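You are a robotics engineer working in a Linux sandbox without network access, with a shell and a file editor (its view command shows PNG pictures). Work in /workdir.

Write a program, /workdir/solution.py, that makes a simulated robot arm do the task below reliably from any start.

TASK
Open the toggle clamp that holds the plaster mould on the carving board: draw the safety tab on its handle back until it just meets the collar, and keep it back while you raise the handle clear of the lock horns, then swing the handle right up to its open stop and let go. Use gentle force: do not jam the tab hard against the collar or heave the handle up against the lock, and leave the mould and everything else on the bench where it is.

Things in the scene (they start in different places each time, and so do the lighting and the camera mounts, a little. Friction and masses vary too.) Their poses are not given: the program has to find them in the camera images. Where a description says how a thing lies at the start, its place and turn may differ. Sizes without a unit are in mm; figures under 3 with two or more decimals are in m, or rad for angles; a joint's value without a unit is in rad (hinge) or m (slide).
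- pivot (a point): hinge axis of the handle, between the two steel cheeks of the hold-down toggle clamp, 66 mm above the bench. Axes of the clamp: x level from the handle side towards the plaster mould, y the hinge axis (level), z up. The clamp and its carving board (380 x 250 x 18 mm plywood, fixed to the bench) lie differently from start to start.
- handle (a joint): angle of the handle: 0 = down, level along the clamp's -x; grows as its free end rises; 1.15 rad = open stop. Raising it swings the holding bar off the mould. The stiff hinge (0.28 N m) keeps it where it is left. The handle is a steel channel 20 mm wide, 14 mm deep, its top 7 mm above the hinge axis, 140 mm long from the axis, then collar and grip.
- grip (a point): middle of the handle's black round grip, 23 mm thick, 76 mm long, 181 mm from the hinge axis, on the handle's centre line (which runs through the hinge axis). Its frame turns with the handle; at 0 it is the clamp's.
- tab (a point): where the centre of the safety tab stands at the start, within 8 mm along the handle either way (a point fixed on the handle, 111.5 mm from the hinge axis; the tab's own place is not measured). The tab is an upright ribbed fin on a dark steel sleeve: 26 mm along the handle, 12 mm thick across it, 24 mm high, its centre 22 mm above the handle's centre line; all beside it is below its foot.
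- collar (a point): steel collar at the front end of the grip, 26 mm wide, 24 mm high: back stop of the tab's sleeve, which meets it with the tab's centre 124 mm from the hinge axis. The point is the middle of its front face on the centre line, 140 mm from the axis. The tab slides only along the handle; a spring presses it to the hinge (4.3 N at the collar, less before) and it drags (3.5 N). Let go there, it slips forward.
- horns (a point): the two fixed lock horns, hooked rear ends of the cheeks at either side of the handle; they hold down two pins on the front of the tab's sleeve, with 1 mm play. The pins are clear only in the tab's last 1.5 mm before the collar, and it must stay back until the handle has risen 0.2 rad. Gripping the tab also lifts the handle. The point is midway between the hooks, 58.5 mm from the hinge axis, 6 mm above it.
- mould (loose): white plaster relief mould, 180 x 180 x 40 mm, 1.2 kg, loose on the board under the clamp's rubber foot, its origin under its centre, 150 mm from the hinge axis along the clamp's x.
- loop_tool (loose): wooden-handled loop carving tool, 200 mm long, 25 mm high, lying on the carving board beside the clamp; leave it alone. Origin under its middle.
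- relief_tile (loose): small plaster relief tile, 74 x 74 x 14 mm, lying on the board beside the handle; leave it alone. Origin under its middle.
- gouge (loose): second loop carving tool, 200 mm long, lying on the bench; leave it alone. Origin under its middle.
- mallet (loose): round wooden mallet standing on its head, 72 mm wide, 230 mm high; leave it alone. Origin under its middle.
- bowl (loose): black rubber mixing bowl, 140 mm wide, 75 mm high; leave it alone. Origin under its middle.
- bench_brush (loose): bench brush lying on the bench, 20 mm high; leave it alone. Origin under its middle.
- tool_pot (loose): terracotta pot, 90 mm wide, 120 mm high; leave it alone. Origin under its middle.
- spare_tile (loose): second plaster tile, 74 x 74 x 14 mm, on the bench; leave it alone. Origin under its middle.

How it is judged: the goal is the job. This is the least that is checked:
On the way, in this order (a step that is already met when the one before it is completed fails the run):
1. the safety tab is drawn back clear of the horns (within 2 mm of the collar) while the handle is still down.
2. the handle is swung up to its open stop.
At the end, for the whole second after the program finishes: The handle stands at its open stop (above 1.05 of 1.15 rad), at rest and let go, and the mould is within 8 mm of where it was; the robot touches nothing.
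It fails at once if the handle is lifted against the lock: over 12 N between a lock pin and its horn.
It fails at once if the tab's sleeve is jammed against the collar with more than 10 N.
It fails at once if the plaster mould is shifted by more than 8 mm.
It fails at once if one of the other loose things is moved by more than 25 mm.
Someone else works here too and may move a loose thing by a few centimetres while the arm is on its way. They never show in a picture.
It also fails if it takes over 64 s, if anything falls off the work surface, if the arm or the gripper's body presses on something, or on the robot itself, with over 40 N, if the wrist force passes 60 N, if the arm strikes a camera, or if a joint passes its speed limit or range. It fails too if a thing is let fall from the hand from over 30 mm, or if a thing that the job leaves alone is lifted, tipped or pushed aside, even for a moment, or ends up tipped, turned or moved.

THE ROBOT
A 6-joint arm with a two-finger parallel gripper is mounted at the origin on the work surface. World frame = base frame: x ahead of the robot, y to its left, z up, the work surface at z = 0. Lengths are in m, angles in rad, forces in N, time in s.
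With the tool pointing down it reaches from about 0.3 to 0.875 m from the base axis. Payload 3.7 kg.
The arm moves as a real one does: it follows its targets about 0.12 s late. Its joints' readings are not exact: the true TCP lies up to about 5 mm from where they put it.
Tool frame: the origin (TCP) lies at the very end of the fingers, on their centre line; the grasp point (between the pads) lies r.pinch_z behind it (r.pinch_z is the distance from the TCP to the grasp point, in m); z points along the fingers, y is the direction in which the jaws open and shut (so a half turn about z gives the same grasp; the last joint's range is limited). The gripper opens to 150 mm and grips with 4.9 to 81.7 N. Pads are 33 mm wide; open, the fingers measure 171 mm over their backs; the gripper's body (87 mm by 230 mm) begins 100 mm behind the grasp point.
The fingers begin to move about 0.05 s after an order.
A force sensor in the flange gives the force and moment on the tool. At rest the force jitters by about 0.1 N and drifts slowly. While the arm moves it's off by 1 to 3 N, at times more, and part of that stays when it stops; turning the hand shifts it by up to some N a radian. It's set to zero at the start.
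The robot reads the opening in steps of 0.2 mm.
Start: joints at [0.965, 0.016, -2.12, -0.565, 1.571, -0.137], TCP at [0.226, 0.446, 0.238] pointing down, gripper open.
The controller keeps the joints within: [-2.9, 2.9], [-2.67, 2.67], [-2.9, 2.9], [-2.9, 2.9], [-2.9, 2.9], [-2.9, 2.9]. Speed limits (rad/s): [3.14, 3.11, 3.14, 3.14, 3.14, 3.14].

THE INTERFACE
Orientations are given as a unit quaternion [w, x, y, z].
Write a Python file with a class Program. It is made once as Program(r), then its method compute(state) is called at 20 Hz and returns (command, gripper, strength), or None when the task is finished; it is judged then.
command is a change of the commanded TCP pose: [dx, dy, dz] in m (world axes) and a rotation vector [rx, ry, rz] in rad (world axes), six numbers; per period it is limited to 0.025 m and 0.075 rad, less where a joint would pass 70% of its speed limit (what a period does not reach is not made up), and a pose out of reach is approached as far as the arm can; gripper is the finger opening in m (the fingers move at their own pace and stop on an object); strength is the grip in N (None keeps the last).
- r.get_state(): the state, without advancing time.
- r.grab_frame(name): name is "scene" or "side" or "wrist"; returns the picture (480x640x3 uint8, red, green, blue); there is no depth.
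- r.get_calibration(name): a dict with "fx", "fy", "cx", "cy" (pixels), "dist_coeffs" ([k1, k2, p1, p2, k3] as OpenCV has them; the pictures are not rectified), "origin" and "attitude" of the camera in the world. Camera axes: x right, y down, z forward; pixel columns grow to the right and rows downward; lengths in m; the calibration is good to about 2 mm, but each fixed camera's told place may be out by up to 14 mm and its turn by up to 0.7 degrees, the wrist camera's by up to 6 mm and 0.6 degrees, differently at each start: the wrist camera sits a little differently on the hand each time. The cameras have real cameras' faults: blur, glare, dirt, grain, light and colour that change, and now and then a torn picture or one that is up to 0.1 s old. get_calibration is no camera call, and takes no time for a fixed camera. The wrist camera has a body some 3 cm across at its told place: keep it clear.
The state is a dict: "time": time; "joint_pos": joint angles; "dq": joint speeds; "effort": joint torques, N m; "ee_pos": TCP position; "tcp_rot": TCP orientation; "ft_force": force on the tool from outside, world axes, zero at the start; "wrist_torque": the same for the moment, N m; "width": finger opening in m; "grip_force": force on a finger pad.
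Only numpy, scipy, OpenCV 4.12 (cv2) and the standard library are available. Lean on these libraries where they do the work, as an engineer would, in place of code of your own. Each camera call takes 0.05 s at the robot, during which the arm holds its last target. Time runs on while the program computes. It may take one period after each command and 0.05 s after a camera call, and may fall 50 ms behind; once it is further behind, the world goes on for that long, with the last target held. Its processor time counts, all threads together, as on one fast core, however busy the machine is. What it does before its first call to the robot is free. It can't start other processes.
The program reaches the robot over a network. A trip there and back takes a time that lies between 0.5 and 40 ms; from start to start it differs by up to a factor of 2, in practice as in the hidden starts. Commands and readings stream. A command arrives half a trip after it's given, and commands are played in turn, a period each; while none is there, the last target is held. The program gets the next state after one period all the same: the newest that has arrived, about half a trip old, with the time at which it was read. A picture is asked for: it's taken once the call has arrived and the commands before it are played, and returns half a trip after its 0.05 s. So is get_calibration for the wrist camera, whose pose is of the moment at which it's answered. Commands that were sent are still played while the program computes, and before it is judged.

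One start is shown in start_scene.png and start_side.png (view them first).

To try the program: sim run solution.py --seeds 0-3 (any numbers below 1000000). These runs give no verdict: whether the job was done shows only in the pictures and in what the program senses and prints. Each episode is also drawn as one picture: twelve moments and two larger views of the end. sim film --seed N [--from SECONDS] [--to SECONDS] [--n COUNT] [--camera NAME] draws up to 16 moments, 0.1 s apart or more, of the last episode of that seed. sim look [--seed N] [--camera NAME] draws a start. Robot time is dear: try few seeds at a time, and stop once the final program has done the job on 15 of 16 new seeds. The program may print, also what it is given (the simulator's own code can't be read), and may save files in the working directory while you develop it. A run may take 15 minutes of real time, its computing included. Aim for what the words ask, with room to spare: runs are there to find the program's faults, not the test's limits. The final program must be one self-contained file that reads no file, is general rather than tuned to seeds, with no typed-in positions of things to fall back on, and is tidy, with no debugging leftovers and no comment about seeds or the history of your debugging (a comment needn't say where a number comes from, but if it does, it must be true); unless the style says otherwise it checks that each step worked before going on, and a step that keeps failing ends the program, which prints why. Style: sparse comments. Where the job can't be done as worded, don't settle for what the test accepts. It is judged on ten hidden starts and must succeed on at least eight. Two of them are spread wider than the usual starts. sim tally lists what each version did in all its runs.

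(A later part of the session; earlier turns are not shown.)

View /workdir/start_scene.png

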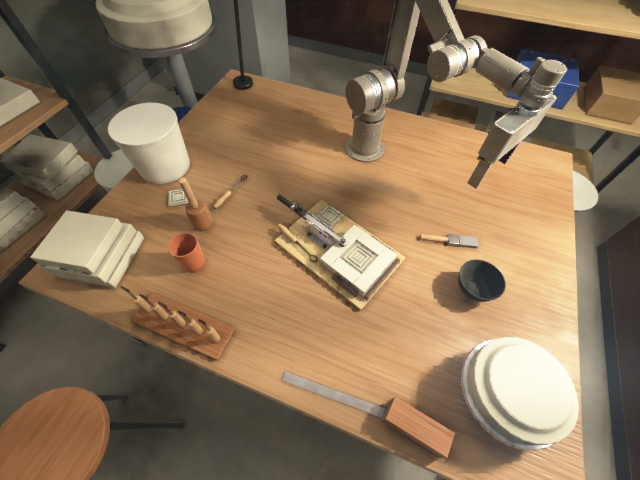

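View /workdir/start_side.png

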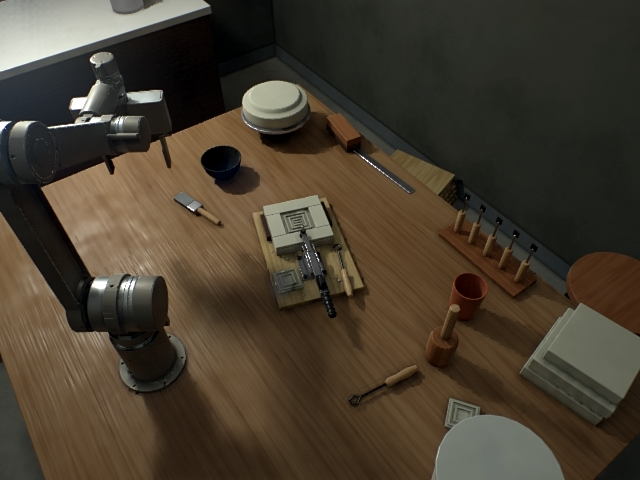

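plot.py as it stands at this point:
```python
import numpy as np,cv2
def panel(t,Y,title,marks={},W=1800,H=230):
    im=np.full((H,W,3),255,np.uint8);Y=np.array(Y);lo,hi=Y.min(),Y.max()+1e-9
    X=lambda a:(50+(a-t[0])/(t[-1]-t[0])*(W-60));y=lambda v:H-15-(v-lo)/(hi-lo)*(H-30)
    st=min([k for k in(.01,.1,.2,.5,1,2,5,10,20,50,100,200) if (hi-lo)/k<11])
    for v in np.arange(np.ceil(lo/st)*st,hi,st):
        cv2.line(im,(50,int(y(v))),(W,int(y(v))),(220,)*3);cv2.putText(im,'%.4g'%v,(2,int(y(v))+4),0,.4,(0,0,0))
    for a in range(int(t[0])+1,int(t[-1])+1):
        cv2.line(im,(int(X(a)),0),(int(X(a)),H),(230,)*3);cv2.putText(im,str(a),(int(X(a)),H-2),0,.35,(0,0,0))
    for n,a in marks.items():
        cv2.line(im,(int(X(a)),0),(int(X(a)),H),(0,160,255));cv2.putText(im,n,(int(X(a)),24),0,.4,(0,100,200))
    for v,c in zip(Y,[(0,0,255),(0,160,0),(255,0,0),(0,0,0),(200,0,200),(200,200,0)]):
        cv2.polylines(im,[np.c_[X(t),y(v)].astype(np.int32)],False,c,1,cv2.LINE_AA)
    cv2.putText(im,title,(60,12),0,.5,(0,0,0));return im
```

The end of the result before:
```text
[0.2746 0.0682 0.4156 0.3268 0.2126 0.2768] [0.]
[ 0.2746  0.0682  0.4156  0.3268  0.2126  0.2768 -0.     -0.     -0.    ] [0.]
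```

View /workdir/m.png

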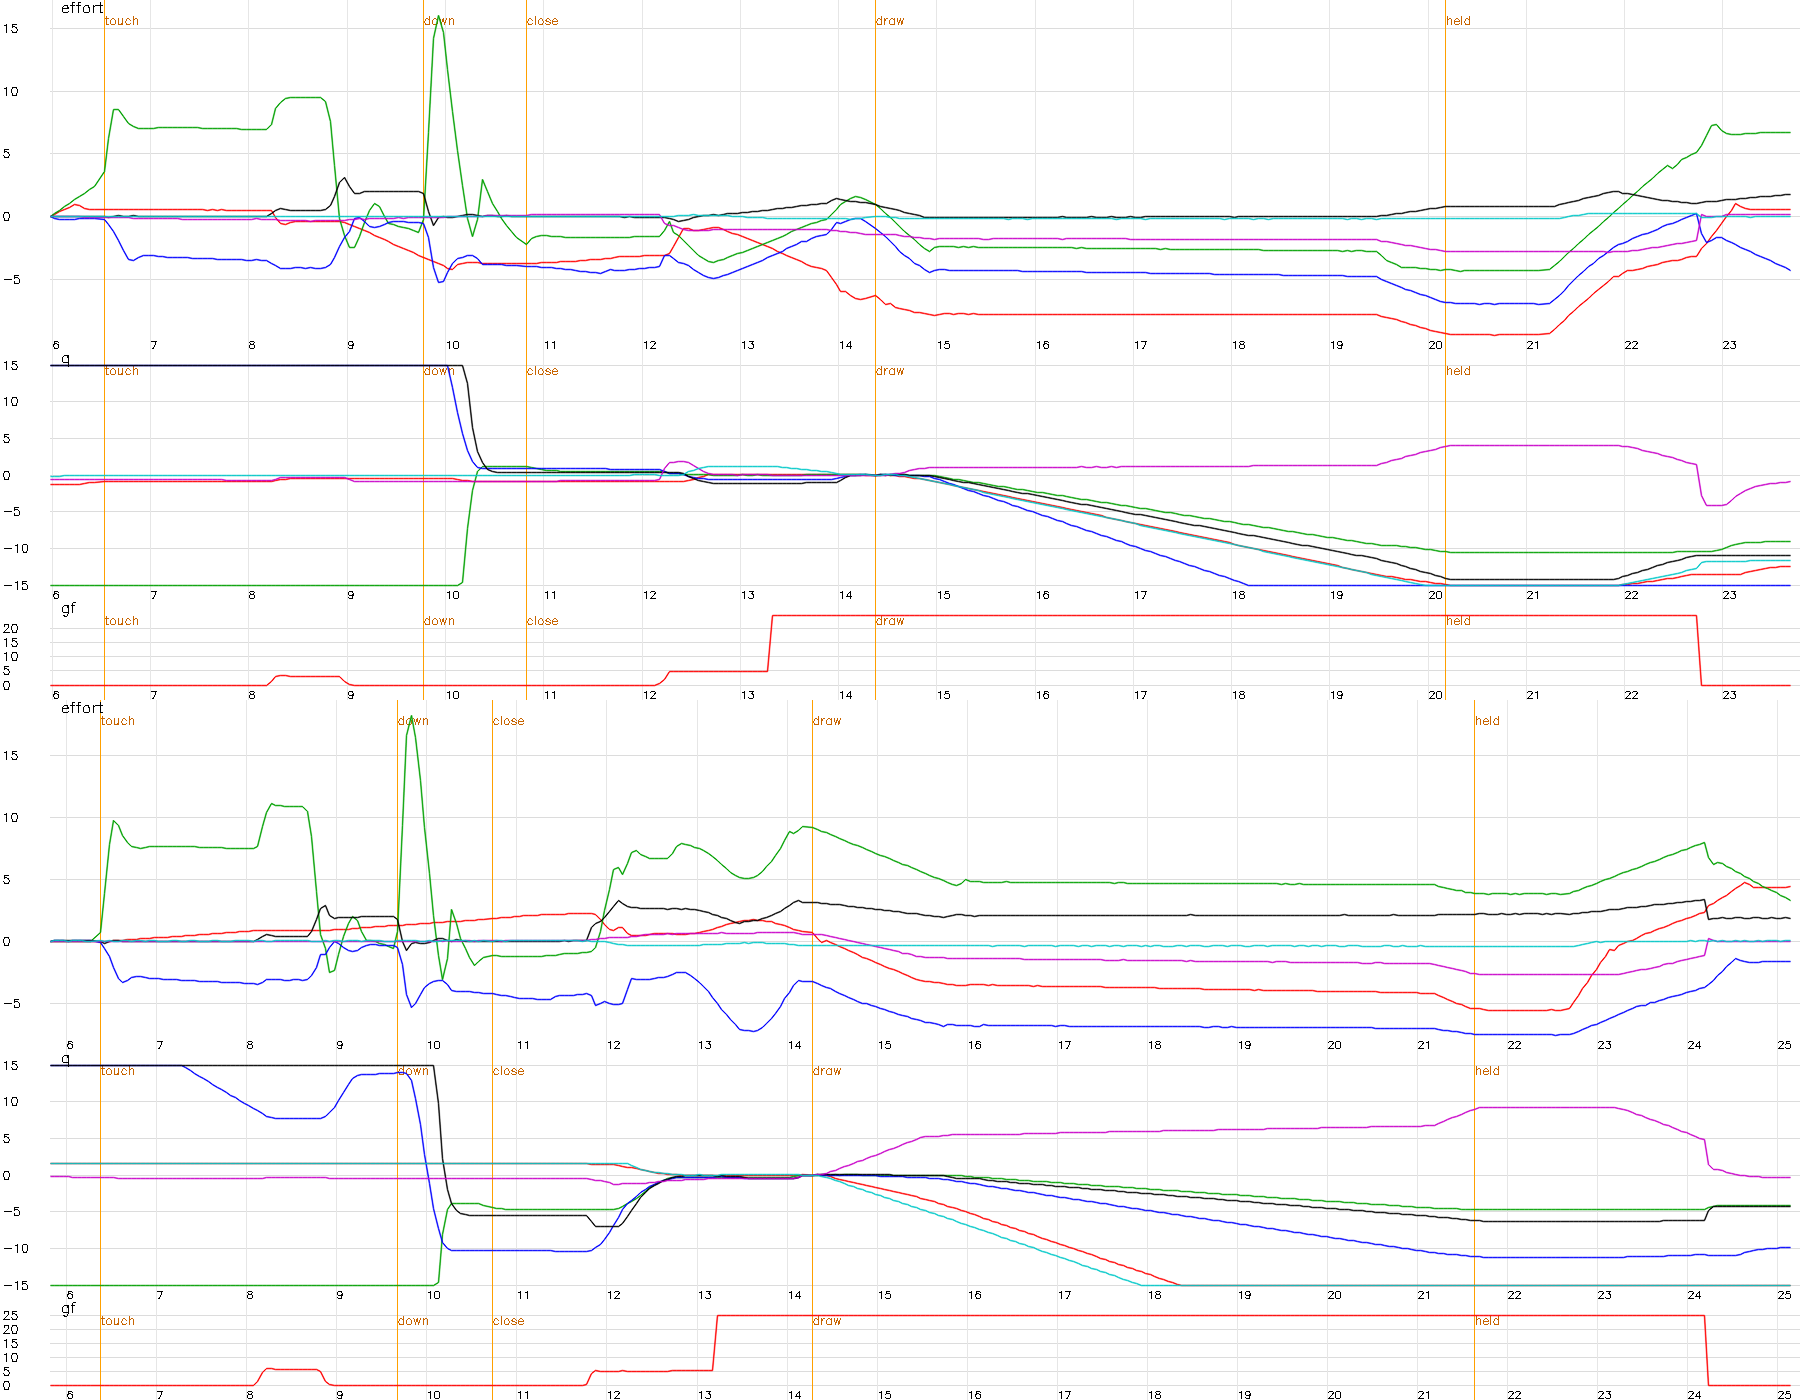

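```bash
cd /workdir; cat > kin2.py <<'E'
import pickle,glob,numpy as np
from plot import *
from scipy.spatial.transform import Rotation as Rot
np.set_printoptions(precision=3,suppress=True,linewidth=160)
def jac(s):
    q=s['joint_pos'];c,n=np.cos(q[0]),np.sin(q[0]);er=np.array([c,n,0]);et=np.array([-n,c,0]);ez=np.array([0,0,1.])
    l=lambda a:er*np.sin(a)+ez*np.cos(a);tz=Rot.from_quat(s['tcp_rot'],scalar_first=True).apply([0,0,1])
    o2=.2746*ez;o3=o2+.4156*l(q[1]);o4=o3+.3268*l(q[1]-q[2]);a4=l(q[1]-q[2]+q[3]);o5=o4+.2126*a4+.0682*et
    return np.array([np.r_[np.cross(a,s['ee_pos']-o),a] for a,o in[(ez,0*ez),(et,o2),(-et,o3),(et,o4),(a4,o5),(tz,o5)]]).T
if __name__=='__main__':
  T=[]
  for f in sorted(glob.glob('d/p2*')):
    d=pickle.load(open(f,'rb'));L=d['log'];m=d['m'];R0=Rot.from_euler('ZYX',[d['yaw'],0,np.pi]);A=Rot.from_euler('z',d['yaw']).as_matrix()
    a,b=L[20][0],L[22][0];print(jac(a)@(b['joint_pos']-a['joint_pos'])*1e3,(b['ee_pos']-a['ee_pos'])*1e3,(Rot.from_quat(b['tcp_rot'],scalar_first=True)*Rot.from_quat(a['tcp_rot'],scalar_first=True).inv()).as_rotvec()*1e3)
    idx=range(m['draw']-25,m['held']+25)
    E=np.array([np.linalg.solve(jac(L[i][0]),np.r_[L[i-2][1]-L[i][0]['ee_pos'],(R0*Rot.from_quat(L[i][0]['tcp_rot'],scalar_first=True).inv()).as_rotvec()]) for i in idx]);e=np.array([L[i][0]['effort'] for i in idx])
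    K=np.array([np.polyfit(E[:,j],e[:,j],1)[0] for j in range(6)]);print(K,[round(np.corrcoef(E[:,j],e[:,j])[0,1],2) for j in range(6)])
    J=jac(L[m['draw']][0]);C=(J/K)@J.T;print(A.T@C[:3,:3]@A*1e3,np.linalg.inv(A.T@C[:3,:3]@A*1e3),np.linalg.eigvalsh(C[:3,:3])**-1/1e3)
    LL=L[m['touch']-10:];t=np.array([s['time'] for s,_ in LL]);F=np.array([s['ft_force'] for s,_ in LL]);M=np.array([s['wrist_torque'] for s,_ in LL]);p=np.array([s['ee_pos'] for s,_ in LL])
    F-=F[:10].mean(0);M-=M[:10].mean(0);mk={k:L[v][0]['time'] for k,v in m.items()}
    T.append(panel(t,(M@A).T,'M',mk));
    print('lever',np.polyfit((F@A)[:,1],(M@A)[:,0],1),np.polyfit((F@A)[:,0],(M@A)[:,1],1))
    T.append(panel(t,[((M+np.cross(p+[0,0,h]-np.r_[d['c'],.068],F))@A)[:,1] for h in(0,.17,.2)],'Mh',mk,H=350))
  cv2.imwrite('m.png',np.vstack(T))
E
python3 kin2.py
```

View /workdir/m.png

```text
[  9.897 -18.032  -3.836   0.082  -0.104 -16.033] [  9.35  -18.119  -3.865] [  0.078  -0.107 -16.033]
[3967.239 1995.212 1086.72   467.212  387.701  104.798] [np.float64(0.82), np.float64(0.93), np.float64(0.94), np.float64(0.89), np.float64(0.98), np.float64(0.44)]
[[ 0.356 -0.105  0.247]
 [-0.105  0.392 -0.268]
 [ 0.247 -0.268  0.356]] [[ 6.622 -2.802 -6.699]
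 [-2.802  6.433  6.785]
 [-6.699  6.785 12.561]] [20.616  3.731  1.27 ]
lever [0.235 0.023] [-0.225 -0.052]
[  9.028 -18.194  -3.726   0.072  -0.091   7.605] [  8.48  -18.246  -3.773] [ 0.068 -0.095  7.605]
[2146.015 2922.773 1516.795  702.098  345.188  322.713] [np.float64(1.0), np.float64(0.98), np.float64(0.91), np.float64(0.85), np.float64(1.0), np.float64(0.94)]
[[ 0.317  0.009  0.047]
 [ 0.009  0.352 -0.235]
 [ 0.047 -0.235  0.209]] [[ 3.809 -2.713 -3.91 ]
 [-2.713 13.4   15.676]
 [-3.91  15.676 23.282]] [35.491  3.107  1.892]
lever [0.219 0.105] [-0.236  0.11 ]
```

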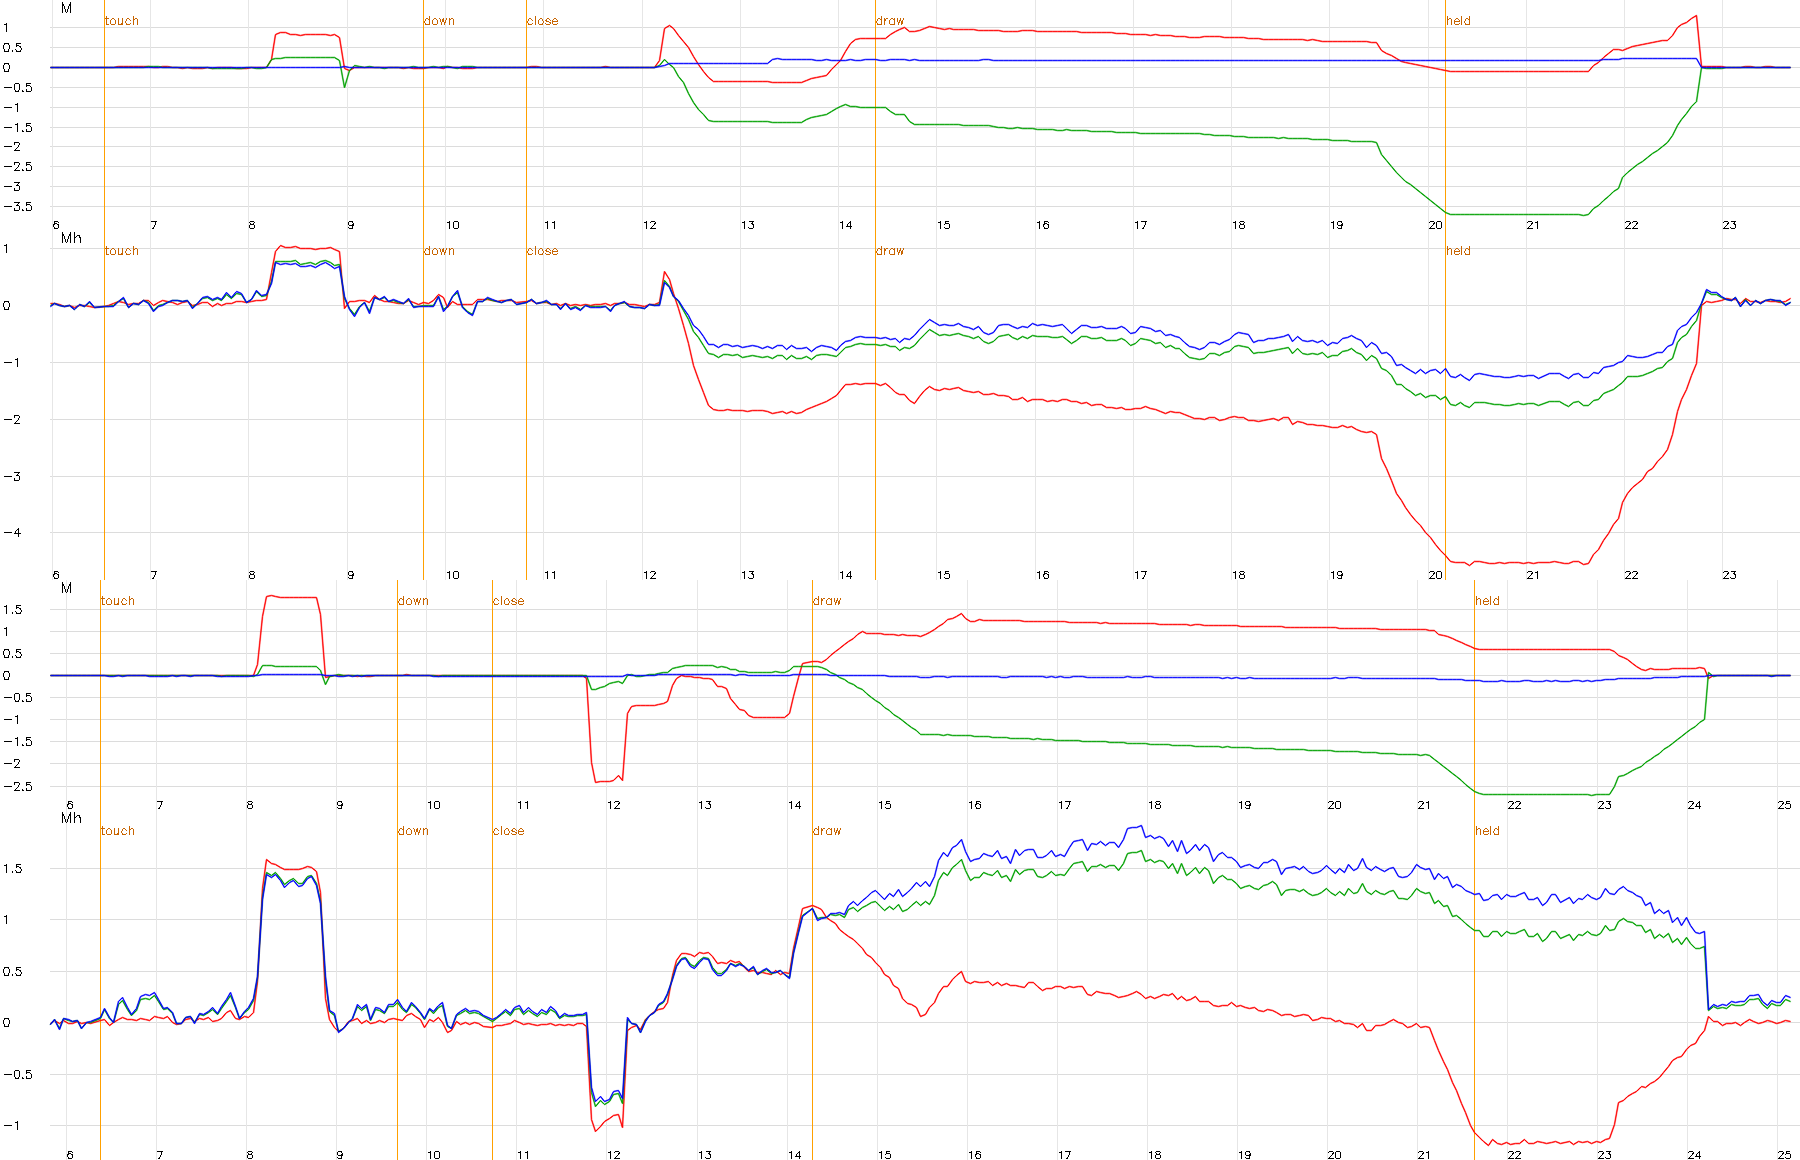

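```bash
cd /workdir; cat > solution.py <<'E'
"""Open the toggle clamp.

The fixed cameras find the clamp, the wrist camera refines its pose, and touch gives the tab's
height and mid-plane. The tab is drawn to the collar and held there under force control while the
handle rises clear of the horns; the hand then moves to the grip and swings it to the open stop.

Clamp frame: origin on the hinge axis, x towards the mould, y along the hinge, z up.
"""
import cv2
import numpy as np
from scipy.ndimage import gaussian_filter1d
from scipy.spatial.transform import Rotation

DT = 0.05
UP = np.array([0.0, 0.0, 1.0])

# Clamp
PIVOT_HEIGHT = 0.066
TAB_TOP = 0.034             # above the hinge axis
TAB_THICKNESS = 0.012
TAB_AT_COLLAR = 0.124
TAB_TRAVEL = (0.0045, 0.0205)
SLEEVE_REACH = 0.0565       # collar's back face to the sleeve's front edge, tab drawn back
GRIP_RADIUS = 0.183
GRIP_THICKNESS = 0.023
OPEN_ANGLE = 1.15
HORNS_ANGLE = 0.2

# Robot
JOINT_STIFFNESS = np.array([2200.0, 2900.0, 1500.0, 650.0, 350.0, 300.0])
SHOULDER_HEIGHT, UPPER_ARM, FOREARM, WRIST_LINK, WRIST_OFFSET = 0.2746, 0.4156, 0.3268, 0.2126, 0.0682
SENSOR_TO_PADS = 0.237

# Handling
PINCH_DEPTH = 0.018
REGRASP_ANGLE = 0.36
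HOLD_BACK = 7.5             # about spring plus drag, which leaves the collar all but unloaded
HOLD_DOWN = 4.0             # keeps the pins off the horns while the tab slides
TAB_STRENGTH = 25.0
GRIP_STRENGTH = 10.0        # light, so that the round grip can turn between the pads
MIN_MATCH = 0.25
LAST_RETRY_TIME = 32.0


class StepFailed(Exception):
    pass


def rotation(quat):
    return Rotation.from_quat(quat, scalar_first=True)


def rectify(image, cal, origin, yaw, height, xs, ys):
    """Resample a picture on a level grid that is turned by yaw about origin."""
    x, y = np.meshgrid(xs, ys)
    c, s = np.cos(yaw), np.sin(yaw)
    world = np.stack([origin[0] + c * x - s * y, origin[1] + s * x + c * y, np.full_like(x, height)], -1)
    cam = ((world - cal["origin"]) @ rotation(cal["attitude"]).as_matrix()).astype(np.float32)
    depth = np.maximum(cam[..., 2], 0.05)
    u, v = cam[..., 0] / depth, cam[..., 1] / depth
    k1, k2, _, _, k3 = cal["dist_coeffs"]
    r2 = np.minimum(u * u + v * v, 2.0)
    gain = 1 + r2 * (k1 + r2 * (k2 + r2 * k3))
    return cv2.remap(image, (cal["fx"] * u * gain + cal["cx"]).astype(np.float32),
                     (cal["fy"] * v * gain + cal["cy"]).astype(np.float32),
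                     cv2.INTER_LINEAR, borderMode=cv2.BORDER_REPLICATE)


def log_image(image):
    return np.log(image.astype(np.float32) + 8)


def contrast_kernel(boxes, x, y):
    """Zero-mean kernel painted from boxes (x0, x1, y0, y1, weight) on the grid x, y."""
    kernel = np.zeros(x.shape, np.float32)
    for x0, x1, y0, y1, weight in boxes:
        kernel[(x >= x0) & (x < x1) & (y >= y0) & (y < y1)] = weight
    bright, dark = np.maximum(kernel, 0), np.maximum(-kernel, 0)
    return bright / bright.sum() - dark / dark.sum()


def mirrored(boxes):
    return [(x0, x1, -y1, -y0, weight) for x0, x1, y0, y1, weight in boxes]


def clamp_candidates(views, count=3):
    """Likely (hinge xy, yaw), best first: a white square with a thin dark bar in line with it."""
    step, half = 0.005, 54
    xs, ys = np.arange(-0.05, 1.2, step), np.arange(-0.7, 0.7, step)
    plan = np.mean([rectify(log_image(cv2.GaussianBlur(image, (0, 0), 0.8)), cal, (0, 0), 0, 0.06, xs, ys)
                    for image, cal in views], 0)
    red, blue = plan[..., 0].copy(), plan[..., 2].copy()
    mould = [(0.035, 0.265, -0.115, 0.115, -1), (0.06, 0.24, -0.09, 0.09, 1),
             (0.11, 0.19, -0.04, 0.04, 0), (0.03, 0.11, -0.02, 0.02, 0)]
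    flank = [(-0.219, -0.07, 0.02, 0.04, 1), (-0.219, -0.07, -0.009, 0.009, -1)]
    u, v = np.meshgrid(*2 * [step * np.arange(-half, half + 1)])
    found = []
    for yaw in np.arange(-np.pi, np.pi, 0.06):
        x, y = u * np.cos(yaw) + v * np.sin(yaw), v * np.cos(yaw) - u * np.sin(yaw)
        white, left, right = (cv2.matchTemplate(channel, contrast_kernel(boxes, x, y), cv2.TM_CCORR)
                              for channel, boxes in ((blue, mould), (red, flank), (red, mirrored(flank))))
        bar = cv2.dilate(np.minimum(left, right), np.ones((3, 3)))
        _, score, _, (i, j) = cv2.minMaxLoc(np.maximum(white, 0) * np.maximum(bar, 0))
        found.append((score, np.array([xs[i + half], ys[j + half]]), yaw))
    best = []
    for _, hinge, yaw in sorted(found, key=lambda item: -item[0]):
        if all(np.linalg.norm(hinge - h) > 0.05 or np.cos(yaw - a) < 0.95 for h, a in best):
            best.append((hinge, yaw))
    return best[:count]


def match_handle(image, cal, hinge, yaw, shift, turn):
    """Fit the outline of grip, collar and sleeve near a guess; returns (contrast, hinge xy, yaw)."""
    step, collar = 0.0005, 0.14
    n = int(shift / step)
    xs = np.arange(-0.228 - n * step, -0.085 + n * step, step) + step / 2
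    ys = np.arange(-0.018 - n * step, 0.018 + (n - 0.5) * step, step) + step / 2
    side = [(-0.213, -0.148, 0.0115, 0.0155, 1), (-0.213, -0.148, 0.0075, 0.0115, -1),
            (-0.120, -0.090, 0.0115, 0.0155, 1), (-0.120, -0.090, 0.0075, 0.0115, -1),
            (-0.222, -0.218, 0, 0.008, 2), (-0.218, -0.214, 0, 0.008, -2),
            (-0.149, -0.145, 0, 0.010, -3), (-0.145, -0.141, 0, 0.010, 3)]
    kernel = contrast_kernel(side + mirrored(side), *np.meshgrid(xs[n:-n], ys[n:-n]))
    red = log_image(image[..., 0])
    centre = hinge - collar * np.array([np.cos(yaw), np.sin(yaw)])
    fits = []
    for angle in yaw + np.linspace(-turn, turn, 21):
        axes = Rotation.from_euler("z", angle).as_matrix()[:2, :2]
        origin = centre + collar * axes[:, 0]
        scores = cv2.matchTemplate(rectify(red, cal, origin, angle, 0.072, xs, ys), kernel, cv2.TM_CCORR)
        _, score, _, (i, j) = cv2.minMaxLoc(scores)
        fits.append((score, origin + axes @ [(i - n) * step, (j - n) * step], angle))
    return max(fits, key=lambda fit: fit[0])


def tab_travel(image, cal, hinge, yaw):
    """Gap between sleeve and collar, from two dark-to-bright edges along the handle."""
    xs = np.arange(-0.16, -0.055, 0.00025)
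    strip = rectify(log_image(image), cal, hinge, yaw, 0.076, xs, np.arange(-0.008, 0.008, 0.0005))
    slope = gaussian_filter1d(strip.mean((0, 2)), 3, order=1)

    def edge(lo, hi):
        return xs[np.argmax(np.where((xs > lo) & (xs < hi), slope, -np.inf))]

    closed = edge(-0.148, -0.142) + SLEEVE_REACH
    return edge(closed + TAB_TRAVEL[0], closed + TAB_TRAVEL[1]) - closed


def compliance(state):
    """How far the TCP gives way per newton, as a 3 x 3 matrix in world axes."""
    q = state["joint_pos"]
    out = np.array([np.cos(q[0]), np.sin(q[0]), 0.0])
    across = np.cross(UP, out)
    upper, fore, wrist = (out * np.sin(a) + UP * np.cos(a) for a in np.cumsum([q[1], -q[2], q[3]]))
    points = np.cumsum([0 * UP, SHOULDER_HEIGHT * UP, UPPER_ARM * upper, FOREARM * fore,
                        WRIST_LINK * wrist + WRIST_OFFSET * across], axis=0)
    jacobian = np.cross([UP, across, -across, across, wrist], state["ee_pos"] - points).T
    return jacobian / JOINT_STIFFNESS[:5] @ jacobian.T


class Program:
    def __init__(self, r):
        self.r = r
        self.state = r.get_state()
        self.target = np.array(self.state["ee_pos"])
        self.attitude = rotation(self.state["tcp_rot"])
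        self.opening, self.strength = self.state["width"], GRIP_STRENGTH
        self.force_zero, self.moment_zero = np.zeros(3), np.zeros(3)
        self.pivot, self.yaw = None, None
        self.angle = 0.0
        self.travel = None
        self.job = self.run()

    def compute(self, state):
        self.state = state
        return next(self.job, None)

    # Frames and sensing

    def frame(self, angle=0.0):
        """Axes of the handle at the given angle."""
        return Rotation.from_euler("ZY", [self.yaw, angle])

    def point(self, x, y, z, angle=0.0):
        return self.pivot + self.frame(angle).apply([x, y, z])

    def tcp(self):
        """TCP in the clamp frame."""
        return self.frame().apply(self.state["ee_pos"] - self.pivot, inverse=True)

    def elevation(self, above_tcp=0.0):
        x, _, z = self.tcp()
        return np.arctan2(z + above_tcp, -x)

    def force(self, angle=0.0):
        """Force on the fingers in handle axes. Across the tool it is taken from the quieter moment."""
        axis = rotation(self.state["tcp_rot"]).apply(UP)
        along = axis * (axis @ (self.state["ft_force"] - self.force_zero))
        across = np.cross(self.state["wrist_torque"] - self.moment_zero, axis) / SENSOR_TO_PADS
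        return self.frame(angle).apply(along + across, inverse=True)

    def picture(self, name):
        """Median of three frames, against grain and torn pictures."""
        a, b, c = (self.r.grab_frame(name) for _ in range(3))
        return np.maximum(np.minimum(a, b), np.minimum(np.maximum(a, b), c)), self.r.get_calibration(name)

    # Motion

    def command(self, shift=(0, 0, 0), turn=(0, 0, 0)):
        self.target = self.target + shift
        self.attitude = Rotation.from_rotvec(turn) * self.attitude
        return np.r_[shift, turn], self.opening, self.strength

    def wait(self, seconds):
        for _ in range(round(seconds / DT)):
            yield self.command()

    def move(self, goal, speed=0.25):
        """Smooth straight move that ends pointing down, jaws along the hinge axis."""
        shift = goal - self.target
        turn = (Rotation.from_euler("ZYX", [self.yaw, 0, np.pi]) * self.attitude.inv()).as_rotvec()
        seconds = 1.5 * max(np.linalg.norm(shift) / speed, np.linalg.norm(turn) / 0.7, 0.25)
        u = np.linspace(0, 1, int(seconds / DT) + 2)
        for share in np.diff(u * u * (3 - 2 * u)):
            yield self.command(share * shift, share * turn)
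        yield from self.wait(0.3)
        miss = np.linalg.norm(self.state["ee_pos"] - goal)
        if miss > 0.008:
            self.target, self.attitude = np.array(self.state["ee_pos"]), rotation(self.state["tcp_rot"])
            raise StepFailed(f"the arm stopped {miss * 1000:.0f} mm short of its goal")

    def tare(self):
        readings = []
        for _ in range(5):
            yield self.command()
            readings.append((self.state["ft_force"], self.state["wrist_torque"]))
        self.force_zero, self.moment_zero = np.mean(readings, 0)

    def comply(self, wanted, angle=0.0):
        """Shift that brings the force towards wanted (handle axes; NaN leaves an axis free)."""
        error = np.nan_to_num(self.force(angle) - wanted)
        error = np.clip(error - np.clip(error, -0.4, 0.4), -6, 6)
        return 0.1 * compliance(self.state) @ self.frame(angle).apply(error)

    def press(self, wanted, seconds):
        for _ in range(round(seconds / DT)):
            yield self.command(self.comply(wanted, self.angle))

    def arc(self, turn, above_tcp=0.0):
        """Shift of the held point when the handle turns a little."""
        arm = self.state["ee_pos"] + above_tcp * UP - self.pivot
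        return np.cross(self.frame().apply([0, turn, 0]), arm)

    def check_hold(self, thickness, what):
        if abs(self.state["width"] - thickness) > 0.004 or self.state["grip_force"] < 2:
            raise StepFailed(f"no hold on the {what} (opening {self.state['width'] * 1000:.1f} mm)")

    def release(self):
        if self.state["grip_force"] > 2:
            yield from self.press((0, 0, 0), 0.6)
        self.opening = 0.06
        yield from self.wait(0.4)

    # Steps of the job

    def look(self, shift, turn):
        """Refit the clamp's pose with the wrist camera straight above the collar."""
        self.opening = 0.15
        yield from self.move(self.point(-0.185, 0.011, 0.08))
        image, cal = self.picture("wrist")
        score, hinge, yaw = match_handle(image, cal, self.pivot[:2], self.yaw, shift, turn)
        if score < MIN_MATCH:
            raise StepFailed(f"the wrist camera does not see the handle (contrast {score:.2f})")
        self.pivot, self.yaw = np.r_[hinge, PIVOT_HEIGHT], yaw
        self.travel = tab_travel(image, cal, hinge, yaw)

    def find_clamp(self):
        for hinge, yaw in clamp_candidates([self.picture(name) for name in ("scene", "side")]):
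            self.pivot, self.yaw = np.r_[hinge, PIVOT_HEIGHT], yaw
            try:
                yield from self.look(0.035, 0.14)
                return
            except StepFailed as reason:
                print(f"Not the clamp: {reason}")
                yield from self.move(np.r_[self.target[:2], 0.26])
        raise StepFailed("the clamp was not found")

    def feel_tab_top(self):
        self.opening, self.strength = 0.0, GRIP_STRENGTH
        yield from self.move(self.point(self.travel - TAB_AT_COLLAR, 0, TAB_TOP + 0.012))
        for _ in range(40):
            if self.state["width"] < 0.002:
                break
            yield self.command()
        yield from self.tare()
        while self.force()[2] < 3.0:
            if self.tcp()[2] < TAB_TOP - 0.011:
                raise StepFailed("the fingers did not meet the top of the tab")
            yield self.command(-0.005 * DT * UP)
        self.pivot[2] += self.tcp()[2] - TAB_TOP
        for _ in range(5):
            yield self.command(0.001 * UP)

    def grasp_tab(self):
        x, z = self.travel - TAB_AT_COLLAR, TAB_TOP - PINCH_DEPTH
        self.opening, self.strength = 0.036, 5.0
        yield from self.wait(0.35)
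        yield from self.move(self.point(x, 0, z), speed=0.05)
        yield from self.tare()
        if self.tcp()[2] > z + 0.003:
            raise StepFailed("the fingers did not pass down beside the tab")
        # The first finger to touch tells where the tab's mid-plane is.
        while abs(self.force()[1]) < 1.0 and self.state["width"] > TAB_THICKNESS + 0.0006:
            if self.opening <= 0:
                raise StepFailed("the fingers are blocked beside the tab")
            self.opening = max(self.opening - 0.014 * DT, 0.0)
            yield self.command()
        slack = max(self.state["width"] - TAB_THICKNESS, 0.0) / 2
        self.pivot = self.point(0, self.tcp()[1] + np.sign(self.force()[1]) * slack, 0)
        self.opening = self.state["width"] + 0.004
        yield from self.move(self.point(x, 0, z))
        yield from self.tare()
        self.opening = 0.0
        yield from self.press((0, 0, 1.0), 0.4)
        self.strength = TAB_STRENGTH
        yield from self.press((4.0, 0, HOLD_DOWN), 0.8)
        self.check_hold(TAB_THICKNESS, "tab")

    def draw_tab(self):
        """Slide the tab back until it stands still while the pull rises."""
        start, trail = self.tcp()[0], []
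        deadline = self.state["time"] + 20
        while True:
            drawn, pull = start - self.tcp()[0], self.force()[0]
            trail.append((drawn, pull))
            sliding = [f for d, f in trail if drawn - 0.002 < d < drawn - 0.0004]
            if drawn > TAB_TRAVEL[0] / 2 and sliding and pull > np.median(sliding) + 2.0:
                break
            if pull > 13.0:
                raise StepFailed(f"the tab is stuck after {drawn * 1000:.1f} mm")
            if drawn > TAB_TRAVEL[1] + 0.003 or self.state["time"] > deadline:
                raise StepFailed("the tab did not meet the collar")
            self.check_hold(TAB_THICKNESS, "tab")
            speed = 0.003 if drawn < self.travel - 0.003 else 0.0013
            yield self.command(self.frame().apply([-speed * DT, 0, 0]) + self.comply((np.nan, 0, HOLD_DOWN)))
        print(f"Tab at the collar after {drawn * 1000:.1f} mm (seen gap {self.travel * 1000:.1f} mm)")

    def lift_past_horns(self):
        down = self.elevation()
        yield from self.press((HOLD_BACK, 0, -1.0), 0.8)
        deadline = self.state["time"] + 10
        while self.angle < REGRASP_ANGLE:
            self.angle = self.elevation() - down
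            if -self.force(self.angle)[2] > 10.0 or self.state["time"] > deadline:
                raise StepFailed(f"the handle is held down at {self.angle:.2f} rad")
            self.check_hold(TAB_THICKNESS, "tab")
            turn = DT * np.interp(self.angle, [0.01, 0.06, 0.2], [0.025, 0.09, 0.16])
            yield self.command(self.arc(turn) + self.comply((HOLD_BACK, 0, np.nan), self.angle),
                               self.frame().apply([0, turn, 0]))
        yield from self.press((HOLD_BACK, 0, np.nan), 0.2)
        self.angle = self.elevation() - down

    def unlock(self):
        yield from self.look(0.008, 0.04)
        yield from self.feel_tab_top()
        yield from self.grasp_tab()
        yield from self.draw_tab()
        yield from self.lift_past_horns()

    def swing_open(self):
        """Take the grip from above and carry it round until the open stop holds it."""
        depth = 0.02
        yield from self.move(self.point(-GRIP_RADIUS, 0, 0, self.angle) - depth * UP, speed=0.12)
        yield from self.tare()
        self.opening, self.strength = 0.0, GRIP_STRENGTH
        yield from self.press((0, 0, 0), 0.7)
        trail, rate = [], 0.0
        deadline = self.state["time"] + 14
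        while True:
            self.check_hold(GRIP_THICKNESS, "grip")
            self.angle = self.elevation(depth)
            push = -self.force(self.angle)[2]
            trail.append((self.angle, push))
            turning = [f for a, f in trail if self.angle - 0.08 < a < self.angle - 0.01]
            if self.angle > OPEN_ANGLE - 0.08 and turning and push > np.median(turning) + 3.0:
                break
            if push > 14.0 or self.state["time"] > deadline:
                raise StepFailed(f"the handle is stuck at {self.angle:.2f} rad")
            if self.angle > OPEN_ANGLE + 0.12:
                raise StepFailed("the open stop was not felt")
            rate = min(rate + 0.4 * DT, np.interp(self.angle, [0.92, 1.06], [0.25, 0.05]))
            yield self.command(self.arc(rate * DT, depth) + self.comply((0, 0, np.nan), self.angle))
        print(f"Open stop felt at {self.angle:.2f} rad")

    def attempt(self, step, may_retry):
        """Run a step and let go; after a failure, try once more if that makes sense."""
        for last in (False, True):
            try:
                yield from step()
                yield from self.release()
                return
            except StepFailed as reason:
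                yield from self.release()
                if last or not may_retry():
                    raise
                print(f"Trying again: {reason}")

    def withdraw(self):
        yield from self.move(self.target + 0.08 * UP, speed=0.15)

    def run(self):
        try:
            yield from self.find_clamp()
            yield from self.attempt(self.unlock,
                                    lambda: self.angle < 0.04 and self.state["time"] < LAST_RETRY_TIME)
            yield from self.attempt(self.swing_open, lambda: self.state["time"] < LAST_RETRY_TIME + 20)
            yield from self.withdraw()
            print("The clamp is open")
        except StepFailed as reason:
            print(f"Stopped: {reason}")
E
cat > devtail.py <<'E'

import pickle
_P=Program
class Program(_P):
    def __init__(s,r):
        s.log=[];s.pics=[];s.marks={};super().__init__(r)
    def picture(s,n):
        p=super().picture(n);s.pics.append((n,)+p+(s.pivot,s.yaw));return p
    def compute(s,st):
        c=super().compute(st)
        g=s.job;names=[]
        while g is not None and g.gi_frame is not None: names.append(g.gi_code.co_name);g=g.gi_yieldfrom
        names=[n for n in names if n not in('run','attempt','unlock')]
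        ph=names[0] if names else 'end'
        if s.pivot is not None:
            s.log.append(dict(st=st,ph=ph,sub=names[-1] if names else '',F=s.force(s.angle),Fr=s.frame(s.angle).apply(st['ft_force']-s.force_zero,inverse=True),p=s.frame(s.angle).apply(st['ee_pos']-s.pivot,inverse=True),tcp=s.tcp(),err=s.frame(s.angle).apply(s.target-st['ee_pos'],inverse=True),a=s.angle,pivot=s.pivot.copy(),yaw=s.yaw))
        if c is None:
            k=int(s.pics[0][2]['origin'][0]*1e6);print('id',k,np.round(s.pivot,4),round(s.yaw,3))
            end=[s.r.grab_frame(n) for n in('side','wrist','scene')]
            pickle.dump(dict(log=s.log,pics=s.pics,end=end),open('d/r_%d.pk'%k,'wb'))
        return c
E
cat > go.sh <<'E'
cat solution.py devtail.py > dev.py; sim run dev.py --seeds $1
E
cat > show.py <<'E'
from plot import *
import pickle,sys
T=[]
for k in sys.argv[1:]:
    L=[l for l in pickle.load(open(f'd/r_{k}.pk','rb'))['log'] if l['ph'] not in('find_clamp','look')]
    t=np.array([l['st']['time'] for l in L]);g=lambda k:np.array([l[k] for l in L])
    mk={}
    for i in range(1,len(L)):
        if L[i]['ph']!=L[i-1]['ph']: mk[L[i]['ph']+str(i)]=t[i]
    p=g('p');rad=np.where(np.isin(g('ph'),['swing_open','withdraw']),np.nan,-p[:,0]*1e3-124)
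    T+=[panel(t,np.r_[g('F').T,g('Fr').T[:1]],'F '+k,mk,H=300),panel(t,[np.nan_to_num(rad).clip(-14,4),g('a')*10,(p[:,1]*1e3).clip(-5,5)],'rad,angle,y',mk,H=220)]
cv2.imwrite('m.png',np.vstack(T))
E
cat > t8.py <<'E'
import pickle,glob,time,numpy as np,solution as S
for f in sorted(glob.glob('d/p0*')):
    d=pickle.load(open(f,'rb'));t=time.process_time()
    print([(h.round(3),round(y,2)) for h,y in S.clamp_candidates([d['scene'],d['side']])],time.process_time()-t)
for f in sorted(glob.glob('d/p2*')):
    d=pickle.load(open(f,'rb'))
    for k,a in((0,(.035,.14)),(1,(.008,.04))):
        t=time.process_time();v,h,y=S.match_handle(*d['w'][k][:2],d['c'],d['yaw'],*a);print(v,h,y,S.tab_travel(*d['w'][k][:2],h,y),time.process_time()-t)
E
python3 t8.py
```

```text
[(array([0.605, 0.085]), np.float64(0.76)), (array([0.835, 0.265]), np.float64(-2.6)), (array([0.625, 0.31 ]), np.float64(-0.92))] 0.3290471829999999
[(array([0.62 , 0.115]), np.float64(0.76)), (array([0.845, 0.29 ]), np.float64(-2.6)), (array([0.685, 0.16 ]), np.float64(1.0))] 0.431695403
[(array([ 0.635, -0.075]), np.float64(1.18)), (array([ 0.51, -0.31]), np.float64(-2.06)), (array([0.78 , 0.185]), np.float64(-2.18))] 0.29893617299999997
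[(array([ 0.71, -0.1 ]), np.float64(0.88)), (array([ 0.825, -0.105]), np.float64(1.72)), (array([ 0.535, -0.28 ]), np.float64(-2.3))] 0.296853359
[(array([0.5  , 0.145]), np.float64(1.3)), (array([0.555, 0.415]), np.float64(-1.7)), (array([ 0.875, -0.43 ]), np.float64(-1.46))] 0.2969430500000003
[(array([ 0.615, -0.02 ]), np.float64(0.82)), (array([0.765, 0.365]), np.float64(3.04)), (array([0.69 , 0.275]), np.float64(2.32))] 0.2899864929999998
[(array([0.62 , 0.075]), np.float64(0.64)), (array([0.85 , 0.255]), np.float64(-2.48)), (array([0.69, 0.11]), np.float64(0.88))] 0.3337837800000001
[(array([ 0.575, -0.08 ]), np.float64(0.64)), (array([0.84, 0.19]), np.float64(-2.24)), (array([ 0.83, -0.41]), np.float64(-1.52))] 0.2964496249999997
[(array([ 0.625, -0.065]), np.float64(1.0)), (array([0.81 , 0.175]), np.float64(-2.3)), (array([ 0.64, -0.19]), np.float64(-1.76))] 0.29497399999999985
[(array([0.56, 0.01]), np.float64(1.18)), (array([0.56, 0.29]), np.float64(-1.16)), (array([0.87 , 0.425]), np.float64(-0.5))] 0.2903023979999997
0.6941322088241577 [0.61739419 0.08761232] 0.7244073464102103 0.008500000000000063 0.16506420500000019
0.7074739336967468 [0.61701974 0.08728097] 0.7244073464102103 0.008750000000000063 0.08243021000000006
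0.7713858485221863 [0.49231542 0.14716052] 1.308407346410211 0.010500000000000065 0.13753079900000031
0.7717894911766052 [0.49279831 0.14703082] 1.308407346410211 0.010500000000000065 0.07810331200000054
```

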